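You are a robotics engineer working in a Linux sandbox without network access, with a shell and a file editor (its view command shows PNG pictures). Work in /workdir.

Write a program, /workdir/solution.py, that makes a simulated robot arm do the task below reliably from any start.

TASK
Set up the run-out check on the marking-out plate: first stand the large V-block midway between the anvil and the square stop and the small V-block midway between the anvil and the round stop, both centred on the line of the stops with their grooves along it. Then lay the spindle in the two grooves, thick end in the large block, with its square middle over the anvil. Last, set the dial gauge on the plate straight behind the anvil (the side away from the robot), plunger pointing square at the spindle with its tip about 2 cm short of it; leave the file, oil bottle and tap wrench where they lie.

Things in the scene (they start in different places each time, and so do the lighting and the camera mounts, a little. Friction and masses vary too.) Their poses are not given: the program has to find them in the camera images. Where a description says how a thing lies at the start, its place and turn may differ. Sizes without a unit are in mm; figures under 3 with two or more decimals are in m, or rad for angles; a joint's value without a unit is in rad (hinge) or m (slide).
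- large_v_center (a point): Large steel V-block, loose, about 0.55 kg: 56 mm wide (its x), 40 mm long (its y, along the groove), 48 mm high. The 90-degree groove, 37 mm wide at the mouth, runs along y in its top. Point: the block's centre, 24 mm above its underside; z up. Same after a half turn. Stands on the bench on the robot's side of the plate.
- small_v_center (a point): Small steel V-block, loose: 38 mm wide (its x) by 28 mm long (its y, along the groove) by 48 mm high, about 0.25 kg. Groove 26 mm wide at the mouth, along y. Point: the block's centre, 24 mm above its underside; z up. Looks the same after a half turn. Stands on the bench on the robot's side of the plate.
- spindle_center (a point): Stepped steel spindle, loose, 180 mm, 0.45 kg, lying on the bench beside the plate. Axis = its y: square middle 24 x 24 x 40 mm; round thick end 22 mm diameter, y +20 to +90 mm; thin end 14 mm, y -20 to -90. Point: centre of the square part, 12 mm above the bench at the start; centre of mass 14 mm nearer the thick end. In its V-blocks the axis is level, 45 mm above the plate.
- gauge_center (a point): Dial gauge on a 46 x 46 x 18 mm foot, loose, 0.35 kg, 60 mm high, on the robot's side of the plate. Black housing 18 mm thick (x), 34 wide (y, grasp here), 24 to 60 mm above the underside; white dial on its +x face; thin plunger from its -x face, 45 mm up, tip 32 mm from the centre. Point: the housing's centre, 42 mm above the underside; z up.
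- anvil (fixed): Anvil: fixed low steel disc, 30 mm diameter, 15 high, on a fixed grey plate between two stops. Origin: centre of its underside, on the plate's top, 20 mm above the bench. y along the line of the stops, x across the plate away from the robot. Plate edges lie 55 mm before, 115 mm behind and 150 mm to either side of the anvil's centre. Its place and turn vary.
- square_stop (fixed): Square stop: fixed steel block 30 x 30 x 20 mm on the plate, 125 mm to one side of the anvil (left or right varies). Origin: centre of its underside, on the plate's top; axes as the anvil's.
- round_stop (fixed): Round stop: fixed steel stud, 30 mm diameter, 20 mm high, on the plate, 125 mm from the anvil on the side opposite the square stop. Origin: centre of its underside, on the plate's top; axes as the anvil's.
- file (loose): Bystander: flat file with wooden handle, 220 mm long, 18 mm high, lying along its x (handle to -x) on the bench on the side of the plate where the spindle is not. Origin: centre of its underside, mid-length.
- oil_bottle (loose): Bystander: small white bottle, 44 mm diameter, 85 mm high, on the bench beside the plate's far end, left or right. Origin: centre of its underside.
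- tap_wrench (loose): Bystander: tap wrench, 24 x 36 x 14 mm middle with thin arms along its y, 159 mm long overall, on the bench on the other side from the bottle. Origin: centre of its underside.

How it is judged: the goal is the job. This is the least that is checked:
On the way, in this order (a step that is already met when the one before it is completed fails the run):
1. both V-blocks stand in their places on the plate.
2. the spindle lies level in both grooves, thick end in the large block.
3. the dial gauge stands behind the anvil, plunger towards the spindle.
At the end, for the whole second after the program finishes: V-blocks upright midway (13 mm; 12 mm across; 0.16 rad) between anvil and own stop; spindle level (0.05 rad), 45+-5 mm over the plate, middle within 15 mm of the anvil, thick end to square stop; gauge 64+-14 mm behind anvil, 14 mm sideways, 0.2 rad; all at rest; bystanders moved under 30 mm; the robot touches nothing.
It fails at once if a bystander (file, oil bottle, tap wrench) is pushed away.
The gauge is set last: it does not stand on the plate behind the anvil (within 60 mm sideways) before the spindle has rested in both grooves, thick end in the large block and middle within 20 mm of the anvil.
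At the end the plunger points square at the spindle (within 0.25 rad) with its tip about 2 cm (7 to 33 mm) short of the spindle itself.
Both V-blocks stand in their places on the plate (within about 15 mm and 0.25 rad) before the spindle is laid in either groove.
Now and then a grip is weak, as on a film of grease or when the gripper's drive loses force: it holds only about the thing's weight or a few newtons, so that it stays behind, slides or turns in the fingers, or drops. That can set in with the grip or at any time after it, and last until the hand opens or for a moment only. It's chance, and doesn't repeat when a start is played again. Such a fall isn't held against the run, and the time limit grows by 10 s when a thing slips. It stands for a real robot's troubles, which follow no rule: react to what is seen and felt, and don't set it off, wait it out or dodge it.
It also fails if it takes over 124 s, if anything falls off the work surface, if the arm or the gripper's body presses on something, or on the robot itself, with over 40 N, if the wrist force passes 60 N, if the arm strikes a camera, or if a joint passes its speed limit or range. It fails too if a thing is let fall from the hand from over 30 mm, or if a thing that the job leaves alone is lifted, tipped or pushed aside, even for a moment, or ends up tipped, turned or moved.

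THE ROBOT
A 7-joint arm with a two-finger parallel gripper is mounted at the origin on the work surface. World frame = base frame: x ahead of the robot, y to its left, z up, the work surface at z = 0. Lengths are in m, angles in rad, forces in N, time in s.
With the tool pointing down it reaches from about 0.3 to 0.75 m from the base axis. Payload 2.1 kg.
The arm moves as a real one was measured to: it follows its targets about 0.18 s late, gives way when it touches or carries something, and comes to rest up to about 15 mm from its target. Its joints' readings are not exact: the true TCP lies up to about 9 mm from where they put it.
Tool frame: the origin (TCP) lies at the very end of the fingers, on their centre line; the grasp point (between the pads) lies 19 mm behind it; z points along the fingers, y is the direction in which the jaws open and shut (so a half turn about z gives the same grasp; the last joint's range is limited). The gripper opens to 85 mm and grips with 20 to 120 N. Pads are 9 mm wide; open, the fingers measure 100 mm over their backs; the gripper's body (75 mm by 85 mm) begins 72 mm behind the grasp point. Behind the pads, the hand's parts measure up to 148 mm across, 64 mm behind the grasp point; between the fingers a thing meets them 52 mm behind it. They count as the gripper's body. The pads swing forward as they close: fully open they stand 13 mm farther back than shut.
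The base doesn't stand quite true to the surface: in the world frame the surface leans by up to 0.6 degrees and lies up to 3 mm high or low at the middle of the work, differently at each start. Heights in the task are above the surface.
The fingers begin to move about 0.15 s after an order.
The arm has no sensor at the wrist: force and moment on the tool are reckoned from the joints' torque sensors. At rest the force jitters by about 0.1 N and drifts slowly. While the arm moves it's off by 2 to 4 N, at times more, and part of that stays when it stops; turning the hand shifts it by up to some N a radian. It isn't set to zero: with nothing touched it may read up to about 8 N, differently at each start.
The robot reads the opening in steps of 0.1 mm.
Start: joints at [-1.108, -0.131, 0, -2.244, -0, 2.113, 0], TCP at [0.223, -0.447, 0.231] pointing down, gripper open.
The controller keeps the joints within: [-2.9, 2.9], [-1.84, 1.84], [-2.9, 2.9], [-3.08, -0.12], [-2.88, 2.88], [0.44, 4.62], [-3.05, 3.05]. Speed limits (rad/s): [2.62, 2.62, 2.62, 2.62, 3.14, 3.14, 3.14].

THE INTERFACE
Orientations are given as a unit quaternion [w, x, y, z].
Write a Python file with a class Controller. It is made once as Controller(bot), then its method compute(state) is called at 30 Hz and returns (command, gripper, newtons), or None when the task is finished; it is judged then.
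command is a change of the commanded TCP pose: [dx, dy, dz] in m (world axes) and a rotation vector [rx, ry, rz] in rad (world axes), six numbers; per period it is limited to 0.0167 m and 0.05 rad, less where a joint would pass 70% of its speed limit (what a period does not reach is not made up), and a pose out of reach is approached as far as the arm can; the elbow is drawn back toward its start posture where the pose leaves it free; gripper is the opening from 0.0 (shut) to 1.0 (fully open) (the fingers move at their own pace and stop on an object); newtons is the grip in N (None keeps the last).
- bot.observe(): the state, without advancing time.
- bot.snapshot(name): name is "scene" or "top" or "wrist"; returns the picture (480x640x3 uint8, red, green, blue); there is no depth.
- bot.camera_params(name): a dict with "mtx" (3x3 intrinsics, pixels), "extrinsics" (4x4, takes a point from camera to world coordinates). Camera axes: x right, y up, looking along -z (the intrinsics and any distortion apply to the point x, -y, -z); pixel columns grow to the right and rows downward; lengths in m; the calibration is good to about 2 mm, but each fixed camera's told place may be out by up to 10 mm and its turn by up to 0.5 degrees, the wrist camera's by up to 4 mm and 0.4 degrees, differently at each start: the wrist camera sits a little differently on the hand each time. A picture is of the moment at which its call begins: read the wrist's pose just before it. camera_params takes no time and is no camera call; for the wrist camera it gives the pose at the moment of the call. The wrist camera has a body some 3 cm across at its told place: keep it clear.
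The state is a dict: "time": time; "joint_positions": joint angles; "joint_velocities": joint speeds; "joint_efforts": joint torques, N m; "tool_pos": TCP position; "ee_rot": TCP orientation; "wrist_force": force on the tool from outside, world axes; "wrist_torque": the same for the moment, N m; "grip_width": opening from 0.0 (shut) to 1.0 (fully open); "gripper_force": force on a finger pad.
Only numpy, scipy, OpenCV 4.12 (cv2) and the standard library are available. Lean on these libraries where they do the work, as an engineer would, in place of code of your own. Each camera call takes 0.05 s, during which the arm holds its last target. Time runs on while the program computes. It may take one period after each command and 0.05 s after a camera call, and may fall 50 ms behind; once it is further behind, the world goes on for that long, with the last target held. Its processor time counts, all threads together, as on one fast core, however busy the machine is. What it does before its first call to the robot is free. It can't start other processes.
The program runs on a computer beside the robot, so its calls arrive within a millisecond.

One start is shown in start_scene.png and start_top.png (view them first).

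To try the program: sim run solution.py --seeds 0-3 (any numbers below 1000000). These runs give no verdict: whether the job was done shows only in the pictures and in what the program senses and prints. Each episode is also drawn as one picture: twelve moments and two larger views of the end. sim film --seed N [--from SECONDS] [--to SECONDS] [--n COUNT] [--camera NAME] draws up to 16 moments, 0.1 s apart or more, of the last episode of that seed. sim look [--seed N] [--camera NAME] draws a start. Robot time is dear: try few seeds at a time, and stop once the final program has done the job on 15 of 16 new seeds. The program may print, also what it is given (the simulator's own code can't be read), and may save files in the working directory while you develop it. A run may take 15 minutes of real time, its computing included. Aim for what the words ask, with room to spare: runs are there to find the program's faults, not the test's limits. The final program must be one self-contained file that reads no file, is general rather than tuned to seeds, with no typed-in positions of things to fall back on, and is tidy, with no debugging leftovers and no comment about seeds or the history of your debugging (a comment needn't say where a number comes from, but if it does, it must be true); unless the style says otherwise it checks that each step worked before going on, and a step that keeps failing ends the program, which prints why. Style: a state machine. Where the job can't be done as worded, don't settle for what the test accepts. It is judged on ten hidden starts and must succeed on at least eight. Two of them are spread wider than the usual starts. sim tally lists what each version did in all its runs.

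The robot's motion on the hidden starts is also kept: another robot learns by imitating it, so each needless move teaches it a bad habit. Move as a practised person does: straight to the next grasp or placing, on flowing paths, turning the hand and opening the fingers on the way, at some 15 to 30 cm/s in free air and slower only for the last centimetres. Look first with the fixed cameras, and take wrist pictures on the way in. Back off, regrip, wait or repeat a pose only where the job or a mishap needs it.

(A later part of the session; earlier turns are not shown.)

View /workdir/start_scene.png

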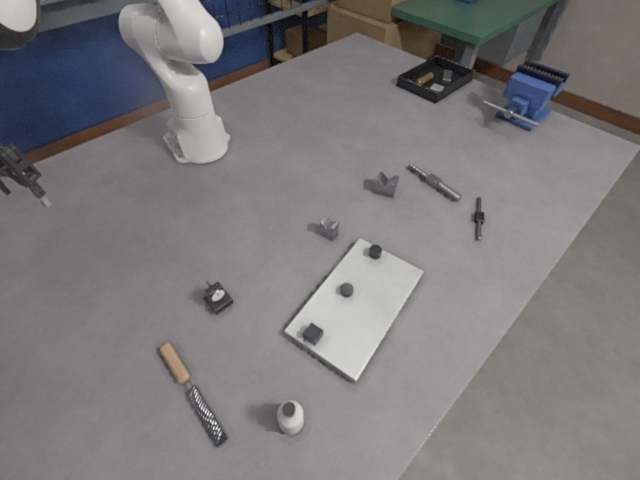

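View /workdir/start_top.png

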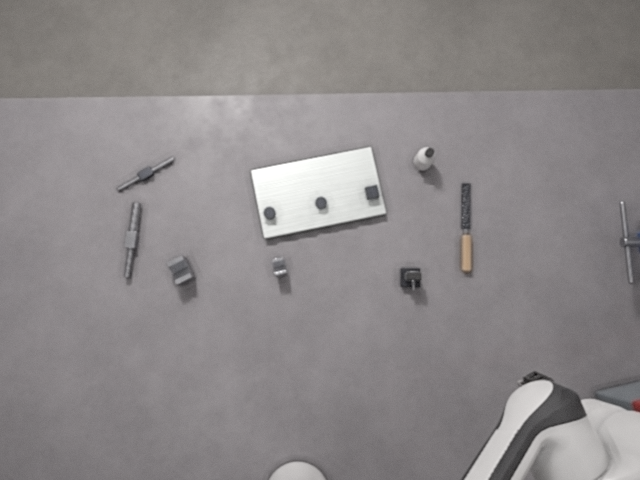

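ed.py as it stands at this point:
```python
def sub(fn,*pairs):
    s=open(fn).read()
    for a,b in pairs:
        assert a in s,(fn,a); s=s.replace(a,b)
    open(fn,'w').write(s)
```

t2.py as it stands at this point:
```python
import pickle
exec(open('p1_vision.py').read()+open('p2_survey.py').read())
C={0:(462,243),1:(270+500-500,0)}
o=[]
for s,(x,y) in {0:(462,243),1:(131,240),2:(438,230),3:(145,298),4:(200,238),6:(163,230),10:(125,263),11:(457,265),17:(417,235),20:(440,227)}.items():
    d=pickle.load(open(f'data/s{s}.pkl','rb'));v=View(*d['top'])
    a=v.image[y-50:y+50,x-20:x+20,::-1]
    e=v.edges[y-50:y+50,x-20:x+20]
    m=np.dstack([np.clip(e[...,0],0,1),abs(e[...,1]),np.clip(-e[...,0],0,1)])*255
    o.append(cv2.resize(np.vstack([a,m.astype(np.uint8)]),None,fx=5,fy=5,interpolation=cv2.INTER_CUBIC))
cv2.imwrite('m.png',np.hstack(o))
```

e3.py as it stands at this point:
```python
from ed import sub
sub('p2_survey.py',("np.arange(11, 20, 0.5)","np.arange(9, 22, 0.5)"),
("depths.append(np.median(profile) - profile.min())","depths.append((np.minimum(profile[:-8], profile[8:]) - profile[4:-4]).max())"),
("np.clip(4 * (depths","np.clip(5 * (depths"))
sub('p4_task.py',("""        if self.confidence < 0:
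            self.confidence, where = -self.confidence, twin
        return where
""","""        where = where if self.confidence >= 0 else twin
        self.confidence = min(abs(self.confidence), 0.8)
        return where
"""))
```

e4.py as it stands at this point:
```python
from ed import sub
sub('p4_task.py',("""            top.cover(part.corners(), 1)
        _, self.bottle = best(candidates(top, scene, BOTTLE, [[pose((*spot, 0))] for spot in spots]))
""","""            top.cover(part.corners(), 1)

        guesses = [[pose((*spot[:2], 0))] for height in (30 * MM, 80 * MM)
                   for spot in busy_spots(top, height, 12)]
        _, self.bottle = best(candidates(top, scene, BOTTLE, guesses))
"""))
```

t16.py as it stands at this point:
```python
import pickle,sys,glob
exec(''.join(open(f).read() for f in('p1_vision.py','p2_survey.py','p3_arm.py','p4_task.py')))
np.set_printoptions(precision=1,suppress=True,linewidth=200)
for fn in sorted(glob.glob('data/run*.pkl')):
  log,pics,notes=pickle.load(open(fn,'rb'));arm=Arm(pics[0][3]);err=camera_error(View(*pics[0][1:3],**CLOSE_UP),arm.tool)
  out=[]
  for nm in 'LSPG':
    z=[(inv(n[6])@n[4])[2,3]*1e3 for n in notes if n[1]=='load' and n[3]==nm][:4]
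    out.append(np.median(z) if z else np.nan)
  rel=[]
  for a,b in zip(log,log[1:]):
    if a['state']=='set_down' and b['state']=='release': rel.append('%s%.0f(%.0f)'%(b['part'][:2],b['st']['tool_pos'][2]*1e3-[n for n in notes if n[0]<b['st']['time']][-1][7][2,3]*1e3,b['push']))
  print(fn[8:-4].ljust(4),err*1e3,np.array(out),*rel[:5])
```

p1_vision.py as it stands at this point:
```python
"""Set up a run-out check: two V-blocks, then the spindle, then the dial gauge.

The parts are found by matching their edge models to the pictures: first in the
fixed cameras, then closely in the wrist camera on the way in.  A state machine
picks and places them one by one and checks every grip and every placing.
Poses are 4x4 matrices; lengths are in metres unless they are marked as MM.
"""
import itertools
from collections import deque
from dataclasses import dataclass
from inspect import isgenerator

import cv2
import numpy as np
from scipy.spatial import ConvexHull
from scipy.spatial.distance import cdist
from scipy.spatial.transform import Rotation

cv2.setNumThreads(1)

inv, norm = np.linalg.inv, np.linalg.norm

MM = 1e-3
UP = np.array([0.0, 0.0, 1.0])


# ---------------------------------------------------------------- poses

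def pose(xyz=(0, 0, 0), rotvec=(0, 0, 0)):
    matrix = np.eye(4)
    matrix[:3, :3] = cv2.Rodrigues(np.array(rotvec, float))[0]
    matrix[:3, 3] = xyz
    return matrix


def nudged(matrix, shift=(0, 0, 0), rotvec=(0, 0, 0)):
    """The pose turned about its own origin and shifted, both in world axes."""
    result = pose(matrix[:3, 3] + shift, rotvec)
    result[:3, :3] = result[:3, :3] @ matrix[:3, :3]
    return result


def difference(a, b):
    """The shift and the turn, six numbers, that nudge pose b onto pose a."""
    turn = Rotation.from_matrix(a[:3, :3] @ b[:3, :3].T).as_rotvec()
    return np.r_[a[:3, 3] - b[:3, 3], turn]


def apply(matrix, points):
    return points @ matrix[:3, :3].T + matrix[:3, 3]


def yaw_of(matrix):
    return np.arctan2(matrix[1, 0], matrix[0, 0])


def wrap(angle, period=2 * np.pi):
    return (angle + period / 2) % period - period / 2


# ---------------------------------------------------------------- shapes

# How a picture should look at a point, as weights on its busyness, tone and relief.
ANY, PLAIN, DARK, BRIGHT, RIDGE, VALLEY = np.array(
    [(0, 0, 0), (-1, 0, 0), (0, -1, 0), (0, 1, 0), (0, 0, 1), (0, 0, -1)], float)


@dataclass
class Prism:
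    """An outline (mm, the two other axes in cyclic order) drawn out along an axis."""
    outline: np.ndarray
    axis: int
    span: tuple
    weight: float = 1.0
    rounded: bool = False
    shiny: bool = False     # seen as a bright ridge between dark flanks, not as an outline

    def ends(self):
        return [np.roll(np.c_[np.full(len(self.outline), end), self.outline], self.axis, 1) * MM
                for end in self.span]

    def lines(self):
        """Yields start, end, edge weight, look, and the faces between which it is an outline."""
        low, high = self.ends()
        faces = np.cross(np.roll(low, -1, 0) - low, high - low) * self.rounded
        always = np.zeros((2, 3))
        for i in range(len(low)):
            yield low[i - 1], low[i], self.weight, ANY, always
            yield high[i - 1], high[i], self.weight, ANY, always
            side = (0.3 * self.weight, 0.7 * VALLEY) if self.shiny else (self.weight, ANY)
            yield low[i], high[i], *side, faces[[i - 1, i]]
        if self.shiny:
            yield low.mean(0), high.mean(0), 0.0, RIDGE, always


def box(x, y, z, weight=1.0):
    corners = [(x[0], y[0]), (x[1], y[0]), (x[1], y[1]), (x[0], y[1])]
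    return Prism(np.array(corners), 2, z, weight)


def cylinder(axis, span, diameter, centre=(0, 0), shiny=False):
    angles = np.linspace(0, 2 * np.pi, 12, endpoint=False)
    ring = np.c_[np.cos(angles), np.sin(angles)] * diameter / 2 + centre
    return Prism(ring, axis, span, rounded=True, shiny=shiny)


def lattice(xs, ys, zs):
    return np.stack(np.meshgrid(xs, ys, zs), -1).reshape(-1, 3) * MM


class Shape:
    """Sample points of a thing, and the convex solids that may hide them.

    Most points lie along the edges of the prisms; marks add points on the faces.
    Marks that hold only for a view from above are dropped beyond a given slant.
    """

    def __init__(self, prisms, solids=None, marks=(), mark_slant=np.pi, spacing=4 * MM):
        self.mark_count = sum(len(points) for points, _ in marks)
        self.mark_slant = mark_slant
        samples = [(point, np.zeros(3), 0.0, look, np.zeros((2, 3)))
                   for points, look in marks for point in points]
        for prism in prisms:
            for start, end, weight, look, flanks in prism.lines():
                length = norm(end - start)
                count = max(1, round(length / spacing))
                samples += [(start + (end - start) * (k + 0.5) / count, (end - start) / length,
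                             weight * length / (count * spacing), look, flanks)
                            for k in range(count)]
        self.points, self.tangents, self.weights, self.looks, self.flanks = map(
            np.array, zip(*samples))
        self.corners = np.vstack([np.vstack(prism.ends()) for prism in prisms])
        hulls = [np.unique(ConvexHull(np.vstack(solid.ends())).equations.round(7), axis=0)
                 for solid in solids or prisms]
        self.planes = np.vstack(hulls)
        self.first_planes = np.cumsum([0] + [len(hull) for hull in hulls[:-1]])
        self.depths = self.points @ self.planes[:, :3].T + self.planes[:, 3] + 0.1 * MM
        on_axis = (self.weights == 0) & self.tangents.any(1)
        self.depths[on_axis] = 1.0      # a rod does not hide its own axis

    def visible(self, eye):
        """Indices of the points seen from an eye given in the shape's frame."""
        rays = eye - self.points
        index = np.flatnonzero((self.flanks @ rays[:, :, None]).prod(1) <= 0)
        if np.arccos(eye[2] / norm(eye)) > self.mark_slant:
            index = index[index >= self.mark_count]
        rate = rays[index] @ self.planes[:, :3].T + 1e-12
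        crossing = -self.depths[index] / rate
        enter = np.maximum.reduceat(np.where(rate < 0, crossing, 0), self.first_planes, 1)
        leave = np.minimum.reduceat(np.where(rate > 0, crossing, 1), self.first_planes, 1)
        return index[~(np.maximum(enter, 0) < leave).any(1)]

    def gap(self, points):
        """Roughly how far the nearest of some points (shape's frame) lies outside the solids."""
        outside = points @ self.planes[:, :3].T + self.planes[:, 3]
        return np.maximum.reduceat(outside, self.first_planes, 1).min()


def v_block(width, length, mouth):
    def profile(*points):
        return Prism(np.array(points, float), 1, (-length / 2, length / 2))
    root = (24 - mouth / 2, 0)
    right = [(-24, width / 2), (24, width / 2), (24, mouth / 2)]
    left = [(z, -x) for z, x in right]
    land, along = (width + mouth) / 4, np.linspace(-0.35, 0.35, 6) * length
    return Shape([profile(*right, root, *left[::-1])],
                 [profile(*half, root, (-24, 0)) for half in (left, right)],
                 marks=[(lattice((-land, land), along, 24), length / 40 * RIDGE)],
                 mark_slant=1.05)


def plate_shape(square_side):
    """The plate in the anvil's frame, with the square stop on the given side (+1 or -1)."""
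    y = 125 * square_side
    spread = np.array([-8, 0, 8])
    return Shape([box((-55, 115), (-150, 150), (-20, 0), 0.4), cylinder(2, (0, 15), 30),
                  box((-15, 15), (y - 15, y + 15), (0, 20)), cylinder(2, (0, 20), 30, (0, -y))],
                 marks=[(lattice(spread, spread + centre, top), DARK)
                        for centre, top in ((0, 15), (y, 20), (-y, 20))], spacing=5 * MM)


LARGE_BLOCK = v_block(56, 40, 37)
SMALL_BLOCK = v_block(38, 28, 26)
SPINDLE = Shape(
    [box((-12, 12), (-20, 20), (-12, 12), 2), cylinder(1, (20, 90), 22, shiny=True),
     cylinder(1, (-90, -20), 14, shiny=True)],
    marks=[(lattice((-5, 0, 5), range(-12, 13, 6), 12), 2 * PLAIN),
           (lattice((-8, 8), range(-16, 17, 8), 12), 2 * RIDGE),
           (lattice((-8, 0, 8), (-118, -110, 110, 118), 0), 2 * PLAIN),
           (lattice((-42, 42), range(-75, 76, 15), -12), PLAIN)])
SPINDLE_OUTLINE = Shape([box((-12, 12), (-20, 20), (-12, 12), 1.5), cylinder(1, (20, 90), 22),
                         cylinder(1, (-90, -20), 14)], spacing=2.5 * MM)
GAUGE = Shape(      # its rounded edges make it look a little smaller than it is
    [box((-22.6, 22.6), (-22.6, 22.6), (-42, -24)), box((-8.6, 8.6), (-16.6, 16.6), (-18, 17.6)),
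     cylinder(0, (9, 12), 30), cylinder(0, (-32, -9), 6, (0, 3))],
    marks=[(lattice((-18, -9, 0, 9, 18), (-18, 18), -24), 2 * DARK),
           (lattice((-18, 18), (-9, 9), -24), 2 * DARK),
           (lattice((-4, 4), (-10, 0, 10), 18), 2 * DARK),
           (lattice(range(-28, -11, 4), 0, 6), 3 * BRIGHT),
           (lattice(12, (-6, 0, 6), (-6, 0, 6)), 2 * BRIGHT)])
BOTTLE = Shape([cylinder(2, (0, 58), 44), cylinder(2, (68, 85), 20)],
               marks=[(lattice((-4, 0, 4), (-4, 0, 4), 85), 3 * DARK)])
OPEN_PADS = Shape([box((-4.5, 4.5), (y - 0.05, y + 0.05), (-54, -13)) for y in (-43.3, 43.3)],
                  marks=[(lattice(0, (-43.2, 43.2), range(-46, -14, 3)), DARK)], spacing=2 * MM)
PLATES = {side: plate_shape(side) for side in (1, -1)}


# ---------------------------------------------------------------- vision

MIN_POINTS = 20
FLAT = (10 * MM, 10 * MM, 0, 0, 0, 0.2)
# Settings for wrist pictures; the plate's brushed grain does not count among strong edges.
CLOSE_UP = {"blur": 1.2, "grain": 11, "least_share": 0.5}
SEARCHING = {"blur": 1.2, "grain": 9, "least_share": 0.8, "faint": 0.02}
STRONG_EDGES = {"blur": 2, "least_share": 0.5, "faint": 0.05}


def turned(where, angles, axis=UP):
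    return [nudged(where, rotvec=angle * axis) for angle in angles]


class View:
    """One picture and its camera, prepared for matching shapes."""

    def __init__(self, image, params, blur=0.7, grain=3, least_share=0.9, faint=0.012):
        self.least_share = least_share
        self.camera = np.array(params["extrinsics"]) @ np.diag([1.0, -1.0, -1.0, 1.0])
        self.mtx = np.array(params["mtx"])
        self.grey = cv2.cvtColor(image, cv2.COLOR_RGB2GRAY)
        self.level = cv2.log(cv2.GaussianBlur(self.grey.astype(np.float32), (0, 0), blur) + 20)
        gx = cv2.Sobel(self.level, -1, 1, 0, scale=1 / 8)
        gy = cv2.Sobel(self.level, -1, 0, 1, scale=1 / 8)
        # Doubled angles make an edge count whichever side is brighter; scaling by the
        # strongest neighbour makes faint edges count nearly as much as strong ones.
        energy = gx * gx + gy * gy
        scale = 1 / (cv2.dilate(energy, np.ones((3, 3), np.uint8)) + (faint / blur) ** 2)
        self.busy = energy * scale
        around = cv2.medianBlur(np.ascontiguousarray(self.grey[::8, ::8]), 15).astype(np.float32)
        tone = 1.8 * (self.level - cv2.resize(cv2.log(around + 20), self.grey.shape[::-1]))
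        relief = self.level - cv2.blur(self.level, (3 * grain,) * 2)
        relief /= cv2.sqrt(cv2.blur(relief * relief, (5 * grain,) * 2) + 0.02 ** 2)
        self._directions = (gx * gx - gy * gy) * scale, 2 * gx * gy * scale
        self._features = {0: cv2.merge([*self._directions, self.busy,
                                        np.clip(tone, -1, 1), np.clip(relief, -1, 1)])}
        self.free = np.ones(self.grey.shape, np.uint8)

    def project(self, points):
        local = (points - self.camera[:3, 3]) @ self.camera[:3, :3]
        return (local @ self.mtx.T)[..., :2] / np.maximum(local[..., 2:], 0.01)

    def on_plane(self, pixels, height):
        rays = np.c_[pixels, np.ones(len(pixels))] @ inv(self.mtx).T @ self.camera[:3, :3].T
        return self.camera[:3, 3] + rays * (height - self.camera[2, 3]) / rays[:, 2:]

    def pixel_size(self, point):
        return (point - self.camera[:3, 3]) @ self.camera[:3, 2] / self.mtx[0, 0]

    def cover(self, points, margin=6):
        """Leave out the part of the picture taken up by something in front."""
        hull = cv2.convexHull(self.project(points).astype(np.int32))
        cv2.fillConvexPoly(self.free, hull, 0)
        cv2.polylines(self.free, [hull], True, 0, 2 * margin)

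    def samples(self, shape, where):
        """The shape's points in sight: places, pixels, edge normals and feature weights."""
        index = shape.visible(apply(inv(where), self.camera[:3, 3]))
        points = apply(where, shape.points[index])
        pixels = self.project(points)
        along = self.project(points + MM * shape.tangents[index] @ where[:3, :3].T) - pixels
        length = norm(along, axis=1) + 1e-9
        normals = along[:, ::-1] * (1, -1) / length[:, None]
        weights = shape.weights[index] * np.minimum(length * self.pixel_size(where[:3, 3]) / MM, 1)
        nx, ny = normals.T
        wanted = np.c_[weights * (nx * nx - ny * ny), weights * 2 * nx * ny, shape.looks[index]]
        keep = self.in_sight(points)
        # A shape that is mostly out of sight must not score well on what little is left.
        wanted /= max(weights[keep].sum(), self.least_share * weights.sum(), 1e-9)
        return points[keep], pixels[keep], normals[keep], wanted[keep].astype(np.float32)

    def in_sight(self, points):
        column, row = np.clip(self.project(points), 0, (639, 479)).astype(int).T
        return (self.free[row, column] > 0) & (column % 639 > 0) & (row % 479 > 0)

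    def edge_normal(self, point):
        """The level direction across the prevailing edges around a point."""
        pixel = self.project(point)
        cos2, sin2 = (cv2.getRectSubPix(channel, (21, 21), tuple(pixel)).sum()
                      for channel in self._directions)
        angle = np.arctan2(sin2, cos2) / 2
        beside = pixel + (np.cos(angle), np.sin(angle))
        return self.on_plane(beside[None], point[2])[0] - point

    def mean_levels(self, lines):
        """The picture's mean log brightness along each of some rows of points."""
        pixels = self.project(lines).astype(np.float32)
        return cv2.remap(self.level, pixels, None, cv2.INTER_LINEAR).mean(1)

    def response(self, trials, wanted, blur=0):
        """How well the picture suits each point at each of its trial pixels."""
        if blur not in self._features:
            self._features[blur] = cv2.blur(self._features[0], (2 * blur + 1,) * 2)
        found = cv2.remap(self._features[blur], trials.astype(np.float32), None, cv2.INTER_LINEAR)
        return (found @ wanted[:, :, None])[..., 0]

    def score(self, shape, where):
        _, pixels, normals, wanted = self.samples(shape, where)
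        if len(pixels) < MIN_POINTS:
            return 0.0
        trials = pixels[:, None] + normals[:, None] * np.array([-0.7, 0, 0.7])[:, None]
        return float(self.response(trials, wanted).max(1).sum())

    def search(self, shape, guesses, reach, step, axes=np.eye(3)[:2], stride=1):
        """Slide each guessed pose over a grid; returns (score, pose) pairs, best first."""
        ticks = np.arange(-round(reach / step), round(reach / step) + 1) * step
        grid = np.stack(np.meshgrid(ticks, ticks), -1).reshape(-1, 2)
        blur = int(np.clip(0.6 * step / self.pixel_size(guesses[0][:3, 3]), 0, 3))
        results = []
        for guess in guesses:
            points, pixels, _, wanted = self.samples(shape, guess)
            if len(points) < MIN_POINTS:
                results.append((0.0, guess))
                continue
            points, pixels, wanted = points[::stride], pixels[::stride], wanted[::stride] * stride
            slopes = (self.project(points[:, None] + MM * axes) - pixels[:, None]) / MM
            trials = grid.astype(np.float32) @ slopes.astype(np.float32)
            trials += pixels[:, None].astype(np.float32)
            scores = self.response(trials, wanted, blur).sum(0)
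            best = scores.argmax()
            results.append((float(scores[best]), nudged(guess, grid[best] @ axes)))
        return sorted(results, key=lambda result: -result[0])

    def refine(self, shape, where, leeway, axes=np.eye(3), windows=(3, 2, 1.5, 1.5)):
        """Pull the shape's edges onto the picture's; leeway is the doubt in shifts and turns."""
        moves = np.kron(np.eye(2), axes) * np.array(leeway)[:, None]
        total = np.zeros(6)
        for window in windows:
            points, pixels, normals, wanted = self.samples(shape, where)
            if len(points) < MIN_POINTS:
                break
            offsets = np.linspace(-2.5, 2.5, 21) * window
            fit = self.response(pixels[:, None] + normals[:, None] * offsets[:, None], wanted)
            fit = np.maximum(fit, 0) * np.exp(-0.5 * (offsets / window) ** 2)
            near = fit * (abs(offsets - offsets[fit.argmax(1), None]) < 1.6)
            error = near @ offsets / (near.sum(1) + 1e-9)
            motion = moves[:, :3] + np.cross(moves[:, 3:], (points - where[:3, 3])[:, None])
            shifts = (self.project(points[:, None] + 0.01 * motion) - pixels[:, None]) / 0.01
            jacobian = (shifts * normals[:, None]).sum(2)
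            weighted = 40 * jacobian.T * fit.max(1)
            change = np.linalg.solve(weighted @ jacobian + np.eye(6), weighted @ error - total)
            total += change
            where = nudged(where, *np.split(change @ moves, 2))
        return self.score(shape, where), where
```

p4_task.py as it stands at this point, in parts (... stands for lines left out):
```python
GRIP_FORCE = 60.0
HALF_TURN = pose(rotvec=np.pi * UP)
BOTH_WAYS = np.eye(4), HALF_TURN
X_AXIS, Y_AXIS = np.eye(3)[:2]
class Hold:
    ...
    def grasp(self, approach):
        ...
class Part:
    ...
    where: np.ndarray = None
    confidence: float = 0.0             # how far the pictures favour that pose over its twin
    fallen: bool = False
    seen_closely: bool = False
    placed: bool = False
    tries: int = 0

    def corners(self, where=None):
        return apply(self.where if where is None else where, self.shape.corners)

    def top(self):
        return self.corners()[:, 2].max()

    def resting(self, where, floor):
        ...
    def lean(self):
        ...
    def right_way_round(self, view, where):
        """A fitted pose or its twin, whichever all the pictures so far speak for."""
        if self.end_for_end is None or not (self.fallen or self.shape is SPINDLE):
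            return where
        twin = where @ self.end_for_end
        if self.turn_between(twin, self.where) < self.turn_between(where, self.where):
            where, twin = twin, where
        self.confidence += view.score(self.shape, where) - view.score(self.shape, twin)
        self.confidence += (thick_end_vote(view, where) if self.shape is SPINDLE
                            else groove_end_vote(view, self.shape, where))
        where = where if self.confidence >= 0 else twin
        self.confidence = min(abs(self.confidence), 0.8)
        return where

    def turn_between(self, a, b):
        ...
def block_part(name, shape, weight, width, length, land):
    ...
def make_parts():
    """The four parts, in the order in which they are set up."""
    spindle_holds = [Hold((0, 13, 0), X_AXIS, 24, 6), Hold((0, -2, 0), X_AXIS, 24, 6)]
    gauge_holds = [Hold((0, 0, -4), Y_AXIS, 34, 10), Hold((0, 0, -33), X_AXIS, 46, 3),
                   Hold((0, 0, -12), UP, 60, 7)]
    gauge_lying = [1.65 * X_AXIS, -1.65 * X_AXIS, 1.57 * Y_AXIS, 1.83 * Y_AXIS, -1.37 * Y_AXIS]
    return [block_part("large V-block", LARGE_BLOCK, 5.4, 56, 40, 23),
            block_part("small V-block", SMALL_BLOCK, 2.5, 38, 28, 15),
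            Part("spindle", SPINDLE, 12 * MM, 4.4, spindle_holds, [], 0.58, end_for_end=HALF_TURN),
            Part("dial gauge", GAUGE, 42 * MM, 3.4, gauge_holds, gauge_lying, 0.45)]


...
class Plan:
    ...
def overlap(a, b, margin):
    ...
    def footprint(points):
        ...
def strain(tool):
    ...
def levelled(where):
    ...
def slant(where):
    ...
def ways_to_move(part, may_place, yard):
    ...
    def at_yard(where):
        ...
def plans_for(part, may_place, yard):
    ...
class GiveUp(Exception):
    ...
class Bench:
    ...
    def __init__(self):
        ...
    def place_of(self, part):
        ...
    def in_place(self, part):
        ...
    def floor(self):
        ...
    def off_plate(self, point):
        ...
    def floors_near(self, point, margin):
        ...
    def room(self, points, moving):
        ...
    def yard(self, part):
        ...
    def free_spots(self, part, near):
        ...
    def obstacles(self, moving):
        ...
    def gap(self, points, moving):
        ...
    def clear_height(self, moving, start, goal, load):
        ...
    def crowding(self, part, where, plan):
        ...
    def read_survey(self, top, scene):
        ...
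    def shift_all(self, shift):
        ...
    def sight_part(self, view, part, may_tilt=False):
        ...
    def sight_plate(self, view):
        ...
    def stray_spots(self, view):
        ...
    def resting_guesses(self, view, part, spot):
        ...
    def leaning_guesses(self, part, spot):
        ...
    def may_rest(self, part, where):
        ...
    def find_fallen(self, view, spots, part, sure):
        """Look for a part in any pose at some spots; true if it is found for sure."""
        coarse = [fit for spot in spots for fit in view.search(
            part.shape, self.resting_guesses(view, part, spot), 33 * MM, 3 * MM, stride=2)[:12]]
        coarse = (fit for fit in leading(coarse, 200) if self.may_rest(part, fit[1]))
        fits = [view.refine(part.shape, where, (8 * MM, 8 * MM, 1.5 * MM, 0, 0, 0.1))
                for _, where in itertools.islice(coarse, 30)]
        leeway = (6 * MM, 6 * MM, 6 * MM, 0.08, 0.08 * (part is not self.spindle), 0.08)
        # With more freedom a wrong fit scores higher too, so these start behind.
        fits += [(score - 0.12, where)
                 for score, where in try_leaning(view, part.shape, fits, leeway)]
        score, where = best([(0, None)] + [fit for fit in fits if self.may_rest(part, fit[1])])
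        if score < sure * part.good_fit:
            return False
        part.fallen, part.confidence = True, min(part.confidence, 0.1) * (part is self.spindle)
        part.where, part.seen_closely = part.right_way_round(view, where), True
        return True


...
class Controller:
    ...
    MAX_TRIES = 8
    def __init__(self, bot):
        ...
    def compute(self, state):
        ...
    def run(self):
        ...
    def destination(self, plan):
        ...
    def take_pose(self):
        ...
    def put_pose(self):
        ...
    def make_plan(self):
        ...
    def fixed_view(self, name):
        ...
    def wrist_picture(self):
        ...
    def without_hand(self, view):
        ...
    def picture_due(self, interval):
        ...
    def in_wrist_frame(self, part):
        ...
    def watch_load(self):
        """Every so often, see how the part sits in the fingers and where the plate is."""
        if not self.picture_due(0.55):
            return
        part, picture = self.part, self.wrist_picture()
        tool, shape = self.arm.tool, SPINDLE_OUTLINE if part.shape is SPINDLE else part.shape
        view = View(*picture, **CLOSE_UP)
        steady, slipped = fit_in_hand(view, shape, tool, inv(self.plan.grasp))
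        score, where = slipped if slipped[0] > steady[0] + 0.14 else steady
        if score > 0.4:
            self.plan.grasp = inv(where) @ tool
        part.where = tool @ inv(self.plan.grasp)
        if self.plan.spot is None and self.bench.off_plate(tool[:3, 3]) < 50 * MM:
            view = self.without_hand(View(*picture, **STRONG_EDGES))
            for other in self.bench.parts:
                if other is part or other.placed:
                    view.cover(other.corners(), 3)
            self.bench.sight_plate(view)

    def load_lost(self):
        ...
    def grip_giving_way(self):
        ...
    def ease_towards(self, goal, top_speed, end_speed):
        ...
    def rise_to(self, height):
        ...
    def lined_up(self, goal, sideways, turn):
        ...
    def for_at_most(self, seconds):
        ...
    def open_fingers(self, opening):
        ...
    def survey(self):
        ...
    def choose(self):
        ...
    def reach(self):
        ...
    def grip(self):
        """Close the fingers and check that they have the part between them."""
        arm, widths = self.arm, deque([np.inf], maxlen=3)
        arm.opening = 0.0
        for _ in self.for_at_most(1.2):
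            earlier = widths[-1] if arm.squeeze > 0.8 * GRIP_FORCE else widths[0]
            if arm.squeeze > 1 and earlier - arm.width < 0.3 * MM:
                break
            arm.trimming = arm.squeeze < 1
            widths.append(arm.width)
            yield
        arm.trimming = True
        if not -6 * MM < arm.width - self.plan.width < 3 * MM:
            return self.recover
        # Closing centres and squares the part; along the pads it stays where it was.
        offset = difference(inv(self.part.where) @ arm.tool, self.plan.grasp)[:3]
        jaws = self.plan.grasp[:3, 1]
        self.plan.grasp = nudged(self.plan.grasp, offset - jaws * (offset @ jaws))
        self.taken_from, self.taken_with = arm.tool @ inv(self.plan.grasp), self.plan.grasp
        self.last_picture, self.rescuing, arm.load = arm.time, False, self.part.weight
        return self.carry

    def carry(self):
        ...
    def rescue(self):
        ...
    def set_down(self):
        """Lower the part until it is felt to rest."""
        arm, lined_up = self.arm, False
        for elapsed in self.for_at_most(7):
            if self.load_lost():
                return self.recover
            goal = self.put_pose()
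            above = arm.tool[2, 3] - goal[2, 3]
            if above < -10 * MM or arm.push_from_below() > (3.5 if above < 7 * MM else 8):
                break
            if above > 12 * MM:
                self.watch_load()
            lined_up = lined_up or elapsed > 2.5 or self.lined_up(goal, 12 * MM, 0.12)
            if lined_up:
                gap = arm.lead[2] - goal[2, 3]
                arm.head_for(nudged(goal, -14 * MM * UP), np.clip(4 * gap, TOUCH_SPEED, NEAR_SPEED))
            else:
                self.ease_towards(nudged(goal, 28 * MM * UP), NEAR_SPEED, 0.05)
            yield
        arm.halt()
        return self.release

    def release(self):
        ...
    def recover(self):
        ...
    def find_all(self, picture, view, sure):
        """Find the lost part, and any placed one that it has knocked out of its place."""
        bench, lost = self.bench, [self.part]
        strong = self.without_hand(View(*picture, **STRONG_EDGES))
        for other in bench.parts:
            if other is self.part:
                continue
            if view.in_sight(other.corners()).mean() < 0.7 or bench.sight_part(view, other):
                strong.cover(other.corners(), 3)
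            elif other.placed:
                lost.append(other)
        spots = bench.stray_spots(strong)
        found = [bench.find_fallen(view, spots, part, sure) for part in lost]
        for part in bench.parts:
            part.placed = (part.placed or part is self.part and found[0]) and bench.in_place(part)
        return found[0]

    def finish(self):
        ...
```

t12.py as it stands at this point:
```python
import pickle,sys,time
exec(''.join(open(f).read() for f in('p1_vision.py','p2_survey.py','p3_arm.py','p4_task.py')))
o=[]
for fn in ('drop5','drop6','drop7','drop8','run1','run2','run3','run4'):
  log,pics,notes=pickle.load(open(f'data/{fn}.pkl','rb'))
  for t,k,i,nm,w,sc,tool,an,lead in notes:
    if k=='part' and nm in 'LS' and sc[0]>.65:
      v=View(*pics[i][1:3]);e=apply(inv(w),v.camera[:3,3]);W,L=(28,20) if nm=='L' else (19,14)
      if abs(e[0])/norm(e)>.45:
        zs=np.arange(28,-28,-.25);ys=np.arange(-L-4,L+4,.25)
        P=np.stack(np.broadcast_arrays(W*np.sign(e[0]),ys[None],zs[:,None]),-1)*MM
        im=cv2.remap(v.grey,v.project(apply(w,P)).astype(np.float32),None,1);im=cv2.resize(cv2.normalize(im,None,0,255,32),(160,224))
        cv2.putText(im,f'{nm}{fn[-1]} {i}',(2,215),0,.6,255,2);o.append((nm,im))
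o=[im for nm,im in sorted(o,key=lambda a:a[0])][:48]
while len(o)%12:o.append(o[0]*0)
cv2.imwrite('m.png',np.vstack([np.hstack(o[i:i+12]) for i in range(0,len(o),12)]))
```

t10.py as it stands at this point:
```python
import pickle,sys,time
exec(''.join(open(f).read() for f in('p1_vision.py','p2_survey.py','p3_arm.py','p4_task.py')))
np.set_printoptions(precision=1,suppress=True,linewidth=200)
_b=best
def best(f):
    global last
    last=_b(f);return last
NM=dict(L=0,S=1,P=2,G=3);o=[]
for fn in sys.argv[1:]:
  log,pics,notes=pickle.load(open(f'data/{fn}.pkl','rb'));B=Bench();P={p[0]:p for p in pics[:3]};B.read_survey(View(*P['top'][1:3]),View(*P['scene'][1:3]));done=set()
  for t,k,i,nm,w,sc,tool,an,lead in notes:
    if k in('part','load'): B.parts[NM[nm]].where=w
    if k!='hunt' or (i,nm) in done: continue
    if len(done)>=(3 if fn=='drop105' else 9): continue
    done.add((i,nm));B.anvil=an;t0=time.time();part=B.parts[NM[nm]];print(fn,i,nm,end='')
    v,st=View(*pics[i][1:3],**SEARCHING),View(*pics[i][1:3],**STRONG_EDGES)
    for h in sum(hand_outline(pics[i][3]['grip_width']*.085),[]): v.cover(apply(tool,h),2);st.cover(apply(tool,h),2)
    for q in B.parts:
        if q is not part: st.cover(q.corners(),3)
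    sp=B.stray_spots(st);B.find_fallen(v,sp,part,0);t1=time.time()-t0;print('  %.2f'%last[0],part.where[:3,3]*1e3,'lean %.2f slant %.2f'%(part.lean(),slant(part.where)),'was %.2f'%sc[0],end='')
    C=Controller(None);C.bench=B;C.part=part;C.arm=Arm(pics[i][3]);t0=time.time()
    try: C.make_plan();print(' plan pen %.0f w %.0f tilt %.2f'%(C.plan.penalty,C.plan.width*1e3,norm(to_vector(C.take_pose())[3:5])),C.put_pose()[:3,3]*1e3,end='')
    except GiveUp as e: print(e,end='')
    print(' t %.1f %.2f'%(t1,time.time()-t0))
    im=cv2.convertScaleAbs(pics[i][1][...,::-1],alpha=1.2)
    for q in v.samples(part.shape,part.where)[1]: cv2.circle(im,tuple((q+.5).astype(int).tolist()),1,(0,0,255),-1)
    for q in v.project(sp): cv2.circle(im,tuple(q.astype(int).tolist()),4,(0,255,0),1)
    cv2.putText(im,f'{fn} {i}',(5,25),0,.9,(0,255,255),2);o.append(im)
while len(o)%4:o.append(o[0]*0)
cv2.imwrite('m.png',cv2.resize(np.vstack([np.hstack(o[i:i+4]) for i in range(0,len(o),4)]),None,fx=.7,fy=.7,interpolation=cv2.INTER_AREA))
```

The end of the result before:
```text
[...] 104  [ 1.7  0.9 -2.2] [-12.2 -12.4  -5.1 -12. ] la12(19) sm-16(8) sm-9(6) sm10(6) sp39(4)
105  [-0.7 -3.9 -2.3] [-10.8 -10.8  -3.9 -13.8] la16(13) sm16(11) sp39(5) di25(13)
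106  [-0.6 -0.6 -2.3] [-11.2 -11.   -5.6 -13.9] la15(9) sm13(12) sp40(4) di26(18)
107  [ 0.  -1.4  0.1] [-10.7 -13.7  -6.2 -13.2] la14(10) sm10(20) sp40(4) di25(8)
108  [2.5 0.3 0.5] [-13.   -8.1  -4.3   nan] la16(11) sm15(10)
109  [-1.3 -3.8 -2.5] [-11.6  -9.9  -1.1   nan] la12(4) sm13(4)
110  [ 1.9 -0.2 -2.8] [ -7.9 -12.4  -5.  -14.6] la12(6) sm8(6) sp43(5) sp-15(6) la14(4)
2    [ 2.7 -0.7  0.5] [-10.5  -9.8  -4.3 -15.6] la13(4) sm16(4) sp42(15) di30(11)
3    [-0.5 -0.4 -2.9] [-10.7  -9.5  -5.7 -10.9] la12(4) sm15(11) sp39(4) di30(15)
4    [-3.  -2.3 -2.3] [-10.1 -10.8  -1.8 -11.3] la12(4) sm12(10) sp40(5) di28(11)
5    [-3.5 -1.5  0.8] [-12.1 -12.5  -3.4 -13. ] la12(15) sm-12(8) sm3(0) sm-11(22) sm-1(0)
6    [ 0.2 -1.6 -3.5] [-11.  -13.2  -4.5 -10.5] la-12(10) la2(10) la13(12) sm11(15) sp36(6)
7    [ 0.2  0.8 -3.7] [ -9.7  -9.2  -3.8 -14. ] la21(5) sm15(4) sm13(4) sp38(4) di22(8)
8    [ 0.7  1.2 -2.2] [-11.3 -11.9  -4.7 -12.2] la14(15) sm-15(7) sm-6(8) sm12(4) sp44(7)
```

```bash
cd /workdir; export OMP_NUM_THREADS=1; cat > t17.py <<'EOF'
import pickle,sys,glob
exec(''.join(open(f).read() for f in('p1_vision.py','p2_survey.py','p3_arm.py','p4_task.py')))
np.set_printoptions(precision=0,suppress=True,linewidth=200)
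def ends_shape(w,sh=True):
    return Shape([box((-12, 12), (-20, 20), (-12, 12), 1.5), cylinder(1, (20, 90), 22,shiny=sh),cylinder(1, (-90, -20), 14,shiny=sh)], spacing=2 * MM)
for fn in sorted(glob.glob('data/run*.pkl')):
  log,pics,notes=pickle.load(open(fn,'rb'));C=Controller(None);out=[]
  C.arm=Arm(pics[0][3]);err=camera_error(View(*pics[0][1:3],**CLOSE_UP),C.arm.tool)
  g=[b for a,b in zip(log,log[1:]) if a['state']=='grip' and b['state']=='carry' and b['part']=='spindle']
  r=[b for a,b in zip(log,log[1:]) if a['state']=='set_down' and b['state']=='release' and b['part']=='spindle']
  if not g: continue
  truth=np.nan
  if len(g)==1 and r: truth=g[0]['st']['tool_pos'][2]*1e3+45-(r[0]['st']['tool_pos'][2]-[n for n in notes if n[0]<r[0]['st']['time']][-1][7][2,3])*1e3
  ns=[n for n in notes if n[3]=='P' and n[1]=='part' and n[0]<g[0]['st']['time']][-3:]
  for t,k,i,nm,w,sc,tool,an,lead in ns:
      C.arm=arm=Arm(pics[i][3]);pic=pics[i][1],dict(mtx=pics[i][2]['mtx'],extrinsics=nudged(np.array(pics[i][2]['extrinsics']),-arm.tool[:3,:3]@err))
      v=C.without_hand(View(*pic,**CLOSE_UP));ray=v.camera[:3,3]-w[:3,3];ray/=ray[2];zs=[w[2,3]*1e3]
      for sh in (SPINDLE,SPINDLE_OUTLINE):
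        f=[v.refine(sh,v.search(sh,[nudged(w,ray*dz*MM)],3*MM,MM)[0][1],(2*MM,2*MM,1*MM,0,0,.01),windows=(1.5,1.5)) for dz in range(-14,15,2)]
        zs.append(best(f)[1][2,3]*1e3)
      out.append('%4.0f%4.0f%4.0f |'%tuple(zs))
  print(fn[8:-4].ljust(4),'%5.1f  '%truth,*out)
EOF
python3 t17.py
```

```text
0     15.1     17  18  19 |   15  17  19 |   14  14  13 |
1     14.2     12  12  12 |   13  14  14 |   14  12  12 |
100    9.8     10   9  11 |    9   1   7 |   10  12   4 |
101   12.0     11  13  17 |    9  15  15 |   11  15   3 |
102   10.6      8   4   2 |    8  12  12 |    8  10   5 |
103   12.1      9  12  11 |    8   6   6 |    8   8   6 |
104   11.0     11  11  13 |   11   3   5 |    9   9  13 |
105   18.8     17  20  19 |   14  13  18 |   17  19  17 |
106    nan     10   7  13 |   10   8   6 |   11   1  12 |
107   11.5     10  11  14 |   10  11  11 |   12  12  12 |
108    nan     13  15  16 |   14  14  14 |   15   9  15 |
109    nan     12   7   9 |   12  16  20 |   12  21  21 |
110    nan     10  14  14 |   12  14  14 |   13   9   9 |
2     12.2     14  16  15 |   14  12  14 |   13  13  13 |
3     11.5      8  13   8 |    9  10  10 |   11  21  11 |
4     12.6     12   6  12 |    8   8   4 |    7   9   5 |
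5      nan     11  11  11 |   10   0   2 |    9   7   5 |
6     17.5     13  17  15 |   14  19  18 |   11  12  20 |
7      nan     10  12  12 |   11   7  12 |   10  10   7 |
8      nan     14  15  15 |   12   4  14 |   14  14  15 |
```

```bash
cd /workdir; export OMP_NUM_THREADS=1; cat > t18.py <<'EOF'
import pickle,sys,glob
exec(''.join(open(f).read() for f in('p1_vision.py','p2_survey.py','p3_arm.py','p4_task.py')))
np.set_printoptions(precision=1,suppress=True,linewidth=200)
E=[]
for s in range(30):
    d=pickle.load(open(f'data/s{s}.pkl','rb'));E.append(camera_error(View(*d['wrist'],**CLOSE_UP),Arm(d['st']).tool)*1e3)
E=np.array(E);print(E.mean(0),E.std(0),E[:,2],norm(E,axis=1))
EOF
python3 t18.py; sed -i 's/(y - 0.05, y + 0.05), (-54, -13))/(y - 0.05, y + 0.05), (-55, -14))/' p1_vision.py; python3 t18.py; sed -i 's/(y - 0.05, y + 0.05), (-55, -14))/(y - 0.05, y + 0.05), (-54, -13))/' p1_vision.py
```

```text
[ 0.4  0.  -1.9] [1.8 1.6 1.5] [-1.9 -1.9  0.4 -2.9  2.   0.8 -3.2 -3.8 -2.1 -1.2  0.1 -1.7 -3.3 -2.6 -2.8 -3.1 -3.2 -2.6 -3.3 -2.7 -2.9 -3.2  0.8 -3.1  0.6 -1.5 -2.9 -1.8 -2.1 -2.8] [3.2 3.5 2.8 3.  2.1 3.9 3.6 3.9 2.5 2.2 3.3 3.9 3.7 3.4 3.3 4.7 3.7 3.7 3.8 3.4 3.  3.5 1.8 3.2 4.2 3.9 4.2 3.2 3.3 3.7]
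[ 0.4 -0.1 -1.1] [1.9 1.6 1.8] [-1.1 -0.4  0.9 -2.9 -1.7  2.6 -3.2 -2.9 -1.4 -0.5  2.   0.1 -2.  -1.1 -0.6 -2.2 -2.7 -3.4 -2.8 -0.1 -2.1 -2.5  2.1 -4.2  2.1 -0.6 -2.7  0.4  0.3 -2.1] [2.8 3.  2.9 3.  4.2 4.1 3.5 3.  2.  1.9 3.9 3.4 2.6 2.4 2.  4.2 3.2 4.3 3.3 1.9 2.1 2.9 2.6 4.2 4.7 3.6 4.  3.2 2.6 3.2]
```

```bash
cd /workdir; export OMP_NUM_THREADS=1; cat > e10.py <<'EOF'
from ed import sub
sub('p1_vision.py',("(y - 0.05, y + 0.05), (-54, -13))","(y - 0.05, y + 0.05), (-56, -15))"),("range(-46, -14, 3)","range(-48, -16, 3)"),
("""SPINDLE = Shape(
    [box((-12, 12), (-20, 20), (-12, 12), 2), cylinder(1, (20, 90), 22, shiny=True),
     cylinder(1, (-90, -20), 14, shiny=True)],
""","""SPINDLE_ENDS = [cylinder(1, (20, 90), 22, shiny=True), cylinder(1, (-90, -20), 14, shiny=True)]
SPINDLE = Shape(
    [box((-12, 12), (-20, 20), (-12, 12), 2), *SPINDLE_ENDS],
"""),
("SPINDLE_OUTLINE =","""SPINDLE_ON_EDGE = Shape(    # as it comes to lie when its square middle falls into a groove
    [Prism(np.array([(17, 0), (0, 17), (-17, 0), (0, -17)]), 1, (-20, 20), 2), *SPINDLE_ENDS])
SPINDLE_OUTLINE ="""))
sub('p4_task.py',("Hold((0, 13, 0), X_AXIS, 24, 6), Hold((0, -2, 0), X_AXIS, 24, 6)","Hold((0, 13, 0), X_AXIS, 24, 5), Hold((0, -2, 0), X_AXIS, 24, 5)"),
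("""        for _ in self.for_at_most(1.2):
            earlier = widths[-1] if arm.squeeze > 0.8 * GRIP_FORCE else widths[0]
            if arm.squeeze > 1 and earlier""","""        for elapsed in self.for_at_most(1.2):
            earlier = widths[-1] if arm.squeeze > 0.8 * GRIP_FORCE else widths[0]
            if elapsed > 0.28 and arm.squeeze > 1 and earlier"""),
("if above < -10 * MM or","if above < -13 * MM or"),("nudged(goal, -14 * MM * UP)","nudged(goal, -17 * MM * UP)"),
("""        bench, lost = self.bench, [self.part]
        strong = self.without_hand(View(*picture, **STRONG_EDGES))
""","""        bench, lost = self.bench, [self.part]
        strong = self.without_hand(View(*picture, **STRONG_EDGES))
        bench.sight_plate(strong)
"""))
EOF
python3 e10.py; python3 t18.py
cat > t19.py <<'EOF'
import pickle,sys,time
exec(''.join(open(f).read() for f in('p1_vision.py','p2_survey.py','p3_arm.py','p4_task.py')))
np.set_printoptions(precision=1,suppress=True,linewidth=200)
_b=best
def best(f):
    global last
    last=_b(f);return last
NM=dict(L=0,S=1,P=2,G=3);o=[]
for arg in sys.argv[1:]:
  fn,nm,ids=arg.split(':')
  log,pics,notes=pickle.load(open(f'data/{fn}.pkl','rb'));B=Bench();P={p[0]:p for p in pics[:3]};B.read_survey(View(*P['top'][1:3]),View(*P['scene'][1:3]));B.aligned=B.plate_seen_closely=True
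  C=Controller(None);C.bench=B;C.arm=Arm(pics[0][3]);err=camera_error(View(*pics[0][1:3],**CLOSE_UP),C.arm.tool);part=C.part=B.parts[NM[nm]]
  for i in map(int,ids.split(',')):
    for t,k,j,n,w,sc,tool,an,lead in notes:
        if j<i and k in('part','load') and sc[0]>.45: B.parts[NM[n]].where=w;B.parts[NM[n]].seen_closely=True
        if j<i: B.anvil=an
    for q in B.parts: q.placed=q is not part and B.off_plate(q.where[:3,3])<0
    C.arm=arm=Arm(pics[i][3]);pic=pics[i][1],dict(mtx=pics[i][2]['mtx'],extrinsics=nudged(np.array(pics[i][2]['extrinsics']),-arm.tool[:3,:3]@err))
    v=C.without_hand(View(*pic,**SEARCHING));t0=time.time();sp=[]
    ff=Bench.find_fallen
    def find(view,spots,p,sure):
        r=ff(B,view,spots,p,sure);sp[:]=spots;print('  ',p.name,'%.2f'%last[0],apply(inv(B.anvil),p.where[:3,3])*1e3,'lean %.2f'%p.lean(),'edge'*(p.shape is SPINDLE_ON_EDGE),end='');return r
    B.find_fallen=find;print(fn,i,end='');C.find_all(pic,v,.5);print(' t %.1f'%(time.time()-t0),[q.placed for q in B.parts],end='')
    try: C.make_plan();print(' plan pen %.0f w %.0f tilt %.2f'%(C.plan.penalty,C.plan.width*1e3,norm(to_vector(C.take_pose())[3:5])))
    except GiveUp as e: print(e)
    im=cv2.convertScaleAbs(pics[i][1][...,::-1],alpha=1.3)
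    for q in v.samples(part.shape,part.where)[1]: cv2.circle(im,tuple((q+.5).astype(int).tolist()),1,(0,0,255),-1)
    for q in v.project(np.array(sp)): cv2.circle(im,tuple(q.astype(int).tolist()),4,(0,255,0),1)
    cv2.putText(im,f'{fn} {i}',(5,25),0,.9,(0,255,255),2);o.append(im)
while len(o)%4:o.append(o[0]*0)
cv2.imwrite('m.png',cv2.resize(np.vstack([np.hstack(o[i:i+4]) for i in range(0,len(o),4)]),None,fx=.78,fy=.78,interpolation=cv2.INTER_AREA))
EOF
cat > e11.py <<'EOF'
from ed import sub
sub('p4_task.py',("""        \"\"\"Look for a part in any pose at some spots; true if it is found for sure.\"\"\"
        coarse = [fit for spot in spots for fit in view.search(
            part.shape, self""","""        \"\"\"Look for a part in any pose at some spots; true if it is found for sure.\"\"\"
        shapes = (SPINDLE, SPINDLE_ON_EDGE) if part is self.spindle else (part.shape,)
        score, where, shape = best((*self.fit_fallen(view, spots, part, shape), shape)
                                   for shape in shapes)
        if score < sure * part.good_fit:
            return False
        part.fallen, part.confidence = True, min(part.confidence, 0.1) * (part is self.spindle)
        part.shape, part.seen_closely = shape, True
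        part.where = part.right_way_round(view, where)
        return True

    def fit_fallen(self, view, spots, part, shape):
        \"\"\"The best scored pose at some spots in which a part could have come to rest.\"\"\"
        coarse = [fit for spot in spots for fit in view.search(
            shape, self"""),
("view.refine(part.shape, where, (8 * MM, 8 * MM, 1.5","view.refine(shape, where, (8 * MM, 8 * MM, 1.5"),
("""        fits += [(score - 0.12, where)
                 for score, where in try_leaning(view, part.shape, fits, leeway)]
        score, where = best([(0, None)] + [fit for fit in fits if self.may_rest(part, fit[1])])
        if score < sure * part.good_fit:
            return False
        part.fallen, part.confidence = True, min(part.confidence, 0.1) * (part is self.spindle)
        part.where, part.seen_closely = part.right_way_round(view, where), True
        return True
""","""        fits += [(score - 0.12, where) for score, where in try_leaning(view, shape, fits, leeway)]
        return best([(0, None)] + [fit for fit in fits if self.may_rest(part, fit[1])])
"""),
("(self.fallen or self.shape is SPINDLE)","(self.fallen or self.is_rod)"),("if self.shape is SPINDLE\n","if self.is_rod\n"),
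("SPINDLE_OUTLINE if part.shape is SPINDLE else","SPINDLE_OUTLINE if part.is_rod else"),
("    def corners(self, where=None):","    @property\n    def is_rod(self):\n        return self.shape in (SPINDLE, SPINDLE_ON_EDGE)\n\n    def corners(self, where=None):"),
("""        if not -6 * MM < arm.width - self.plan.width < 3 * MM:
            return self.recover
""","""        excess = arm.width - self.plan.width
        if not -6 * MM < excess < (11 if self.part.shape is SPINDLE_ON_EDGE else 3) * MM:
            return self.recover
        if self.part.is_rod and excess < 2 * MM:
            self.part.shape = SPINDLE
"""))
EOF
python3 e11.py; python3 t19.py drop108:P:23,24 drop109:P:33,34,39,40 drop110:P:26,27 drop110:G:42,43,74,75
```

View /workdir/m.png

```text
[ 0.3 -0.  -0.3] [1.9 1.6 1.7] [-0.3  0.4 -0.5 -2.3 -0.3  2.8 -2.3 -1.3  0.1  1.6  2.7  0.8 -1.2 -0.4  1.5 -3.2 -2.6 -3.2 -0.9  0.6 -0.8 -0.2  0.5 -3.4  2.9  0.6  0.4  0.3  0.  -0.7] [2.5 3.  2.9 2.3 3.8 4.7 2.8 1.6 1.4 2.4 4.3 3.5 2.1 2.3 2.4 4.8 3.2 4.1 2.4 2.  0.9 1.4 1.8 3.5 5.1 3.6 3.  2.6 2.5 2.4]
drop108 23   spindle 0.59 [ 15.2 -19.4  45.1] lean 0.00 edge   small V-block 0.57 [ -2.4 -66.9  22.8] lean 0.00  t 1.9 [np.True_, np.False_, np.False_, False] plan pen 0 w 24 tilt 0.00
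drop108 24   spindle 0.67 [ 14.2 -22.   41.4] lean 0.26 edge   large V-block 0.63 [ 2.2 75.9 24. ] lean 0.00    small V-block 0.60 [ -2.  -66.5  23.6] lean 0.00  t 2.7 [np.False_, np.False_, np.False_, False] plan pen 0 w 24 tilt 0.26
drop109 33   spindle 0.84 [  3.  -20.1  48.7] lean 0.13 edge t 1.4 [np.False_, np.True_, np.False_, False] plan pen 4 w 24 tilt 0.13
drop109 34   spindle 1.00 [  2.8 -22.6  49.6] lean 0.00 edge t 1.2 [np.True_, np.True_, np.False_, False] plan pen 4 w 24 tilt 0.00
drop109 39   spindle 0.81 [  4.2 -21.   47.6] lean 0.04 edge t 1.3 [np.True_, np.True_, np.False_, False] plan pen 4 w 24 tilt 0.04
drop109 40   spindle 1.03 [  4.9 -21.8  49.5] lean 0.00 edge t 1.2 [np.True_, np.True_, np.False_, False] plan pen 4 w 24 tilt 0.00
drop110 26   spindle 0.86 [ 2.5 18.8 45. ] lean 0.00 edge t 1.4 [np.True_, np.True_, np.False_, False] plan pen 0 w 24 tilt 0.00
drop110 27   spindle 0.82 [ 0.5 18.5 48.9] lean 0.00  t 1.3 [np.True_, np.True_, np.False_, False] plan pen 0 w 24 tilt 0.00
drop110 42   dial gauge 0.53 [ 61.1 124.   20.9] lean 1.65  t 2.8 [np.True_, np.True_, np.True_, np.False_] plan pen 0 w 46 tilt 0.83
drop110 43   dial gauge 0.61 [ 65.4 127.5  20.8] lean 1.65  t 2.7 [np.True_, np.True_, np.True_, np.False_] plan pen 0 w 46 tilt 0.82
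drop110 74   dial gauge 0.45 [69.8 77.9 35.9] lean 1.66  t 2.2 [np.True_, np.True_, np.True_, np.False_] plan pen 14 w 34 tilt 0.07
drop110 75   dial gauge 0.56 [ 31.5 125.8  15.8] lean 1.83  t 2.4 [np.True_, np.True_, np.True_, np.False_] plan pen 15 w 60 tilt 0.26
```

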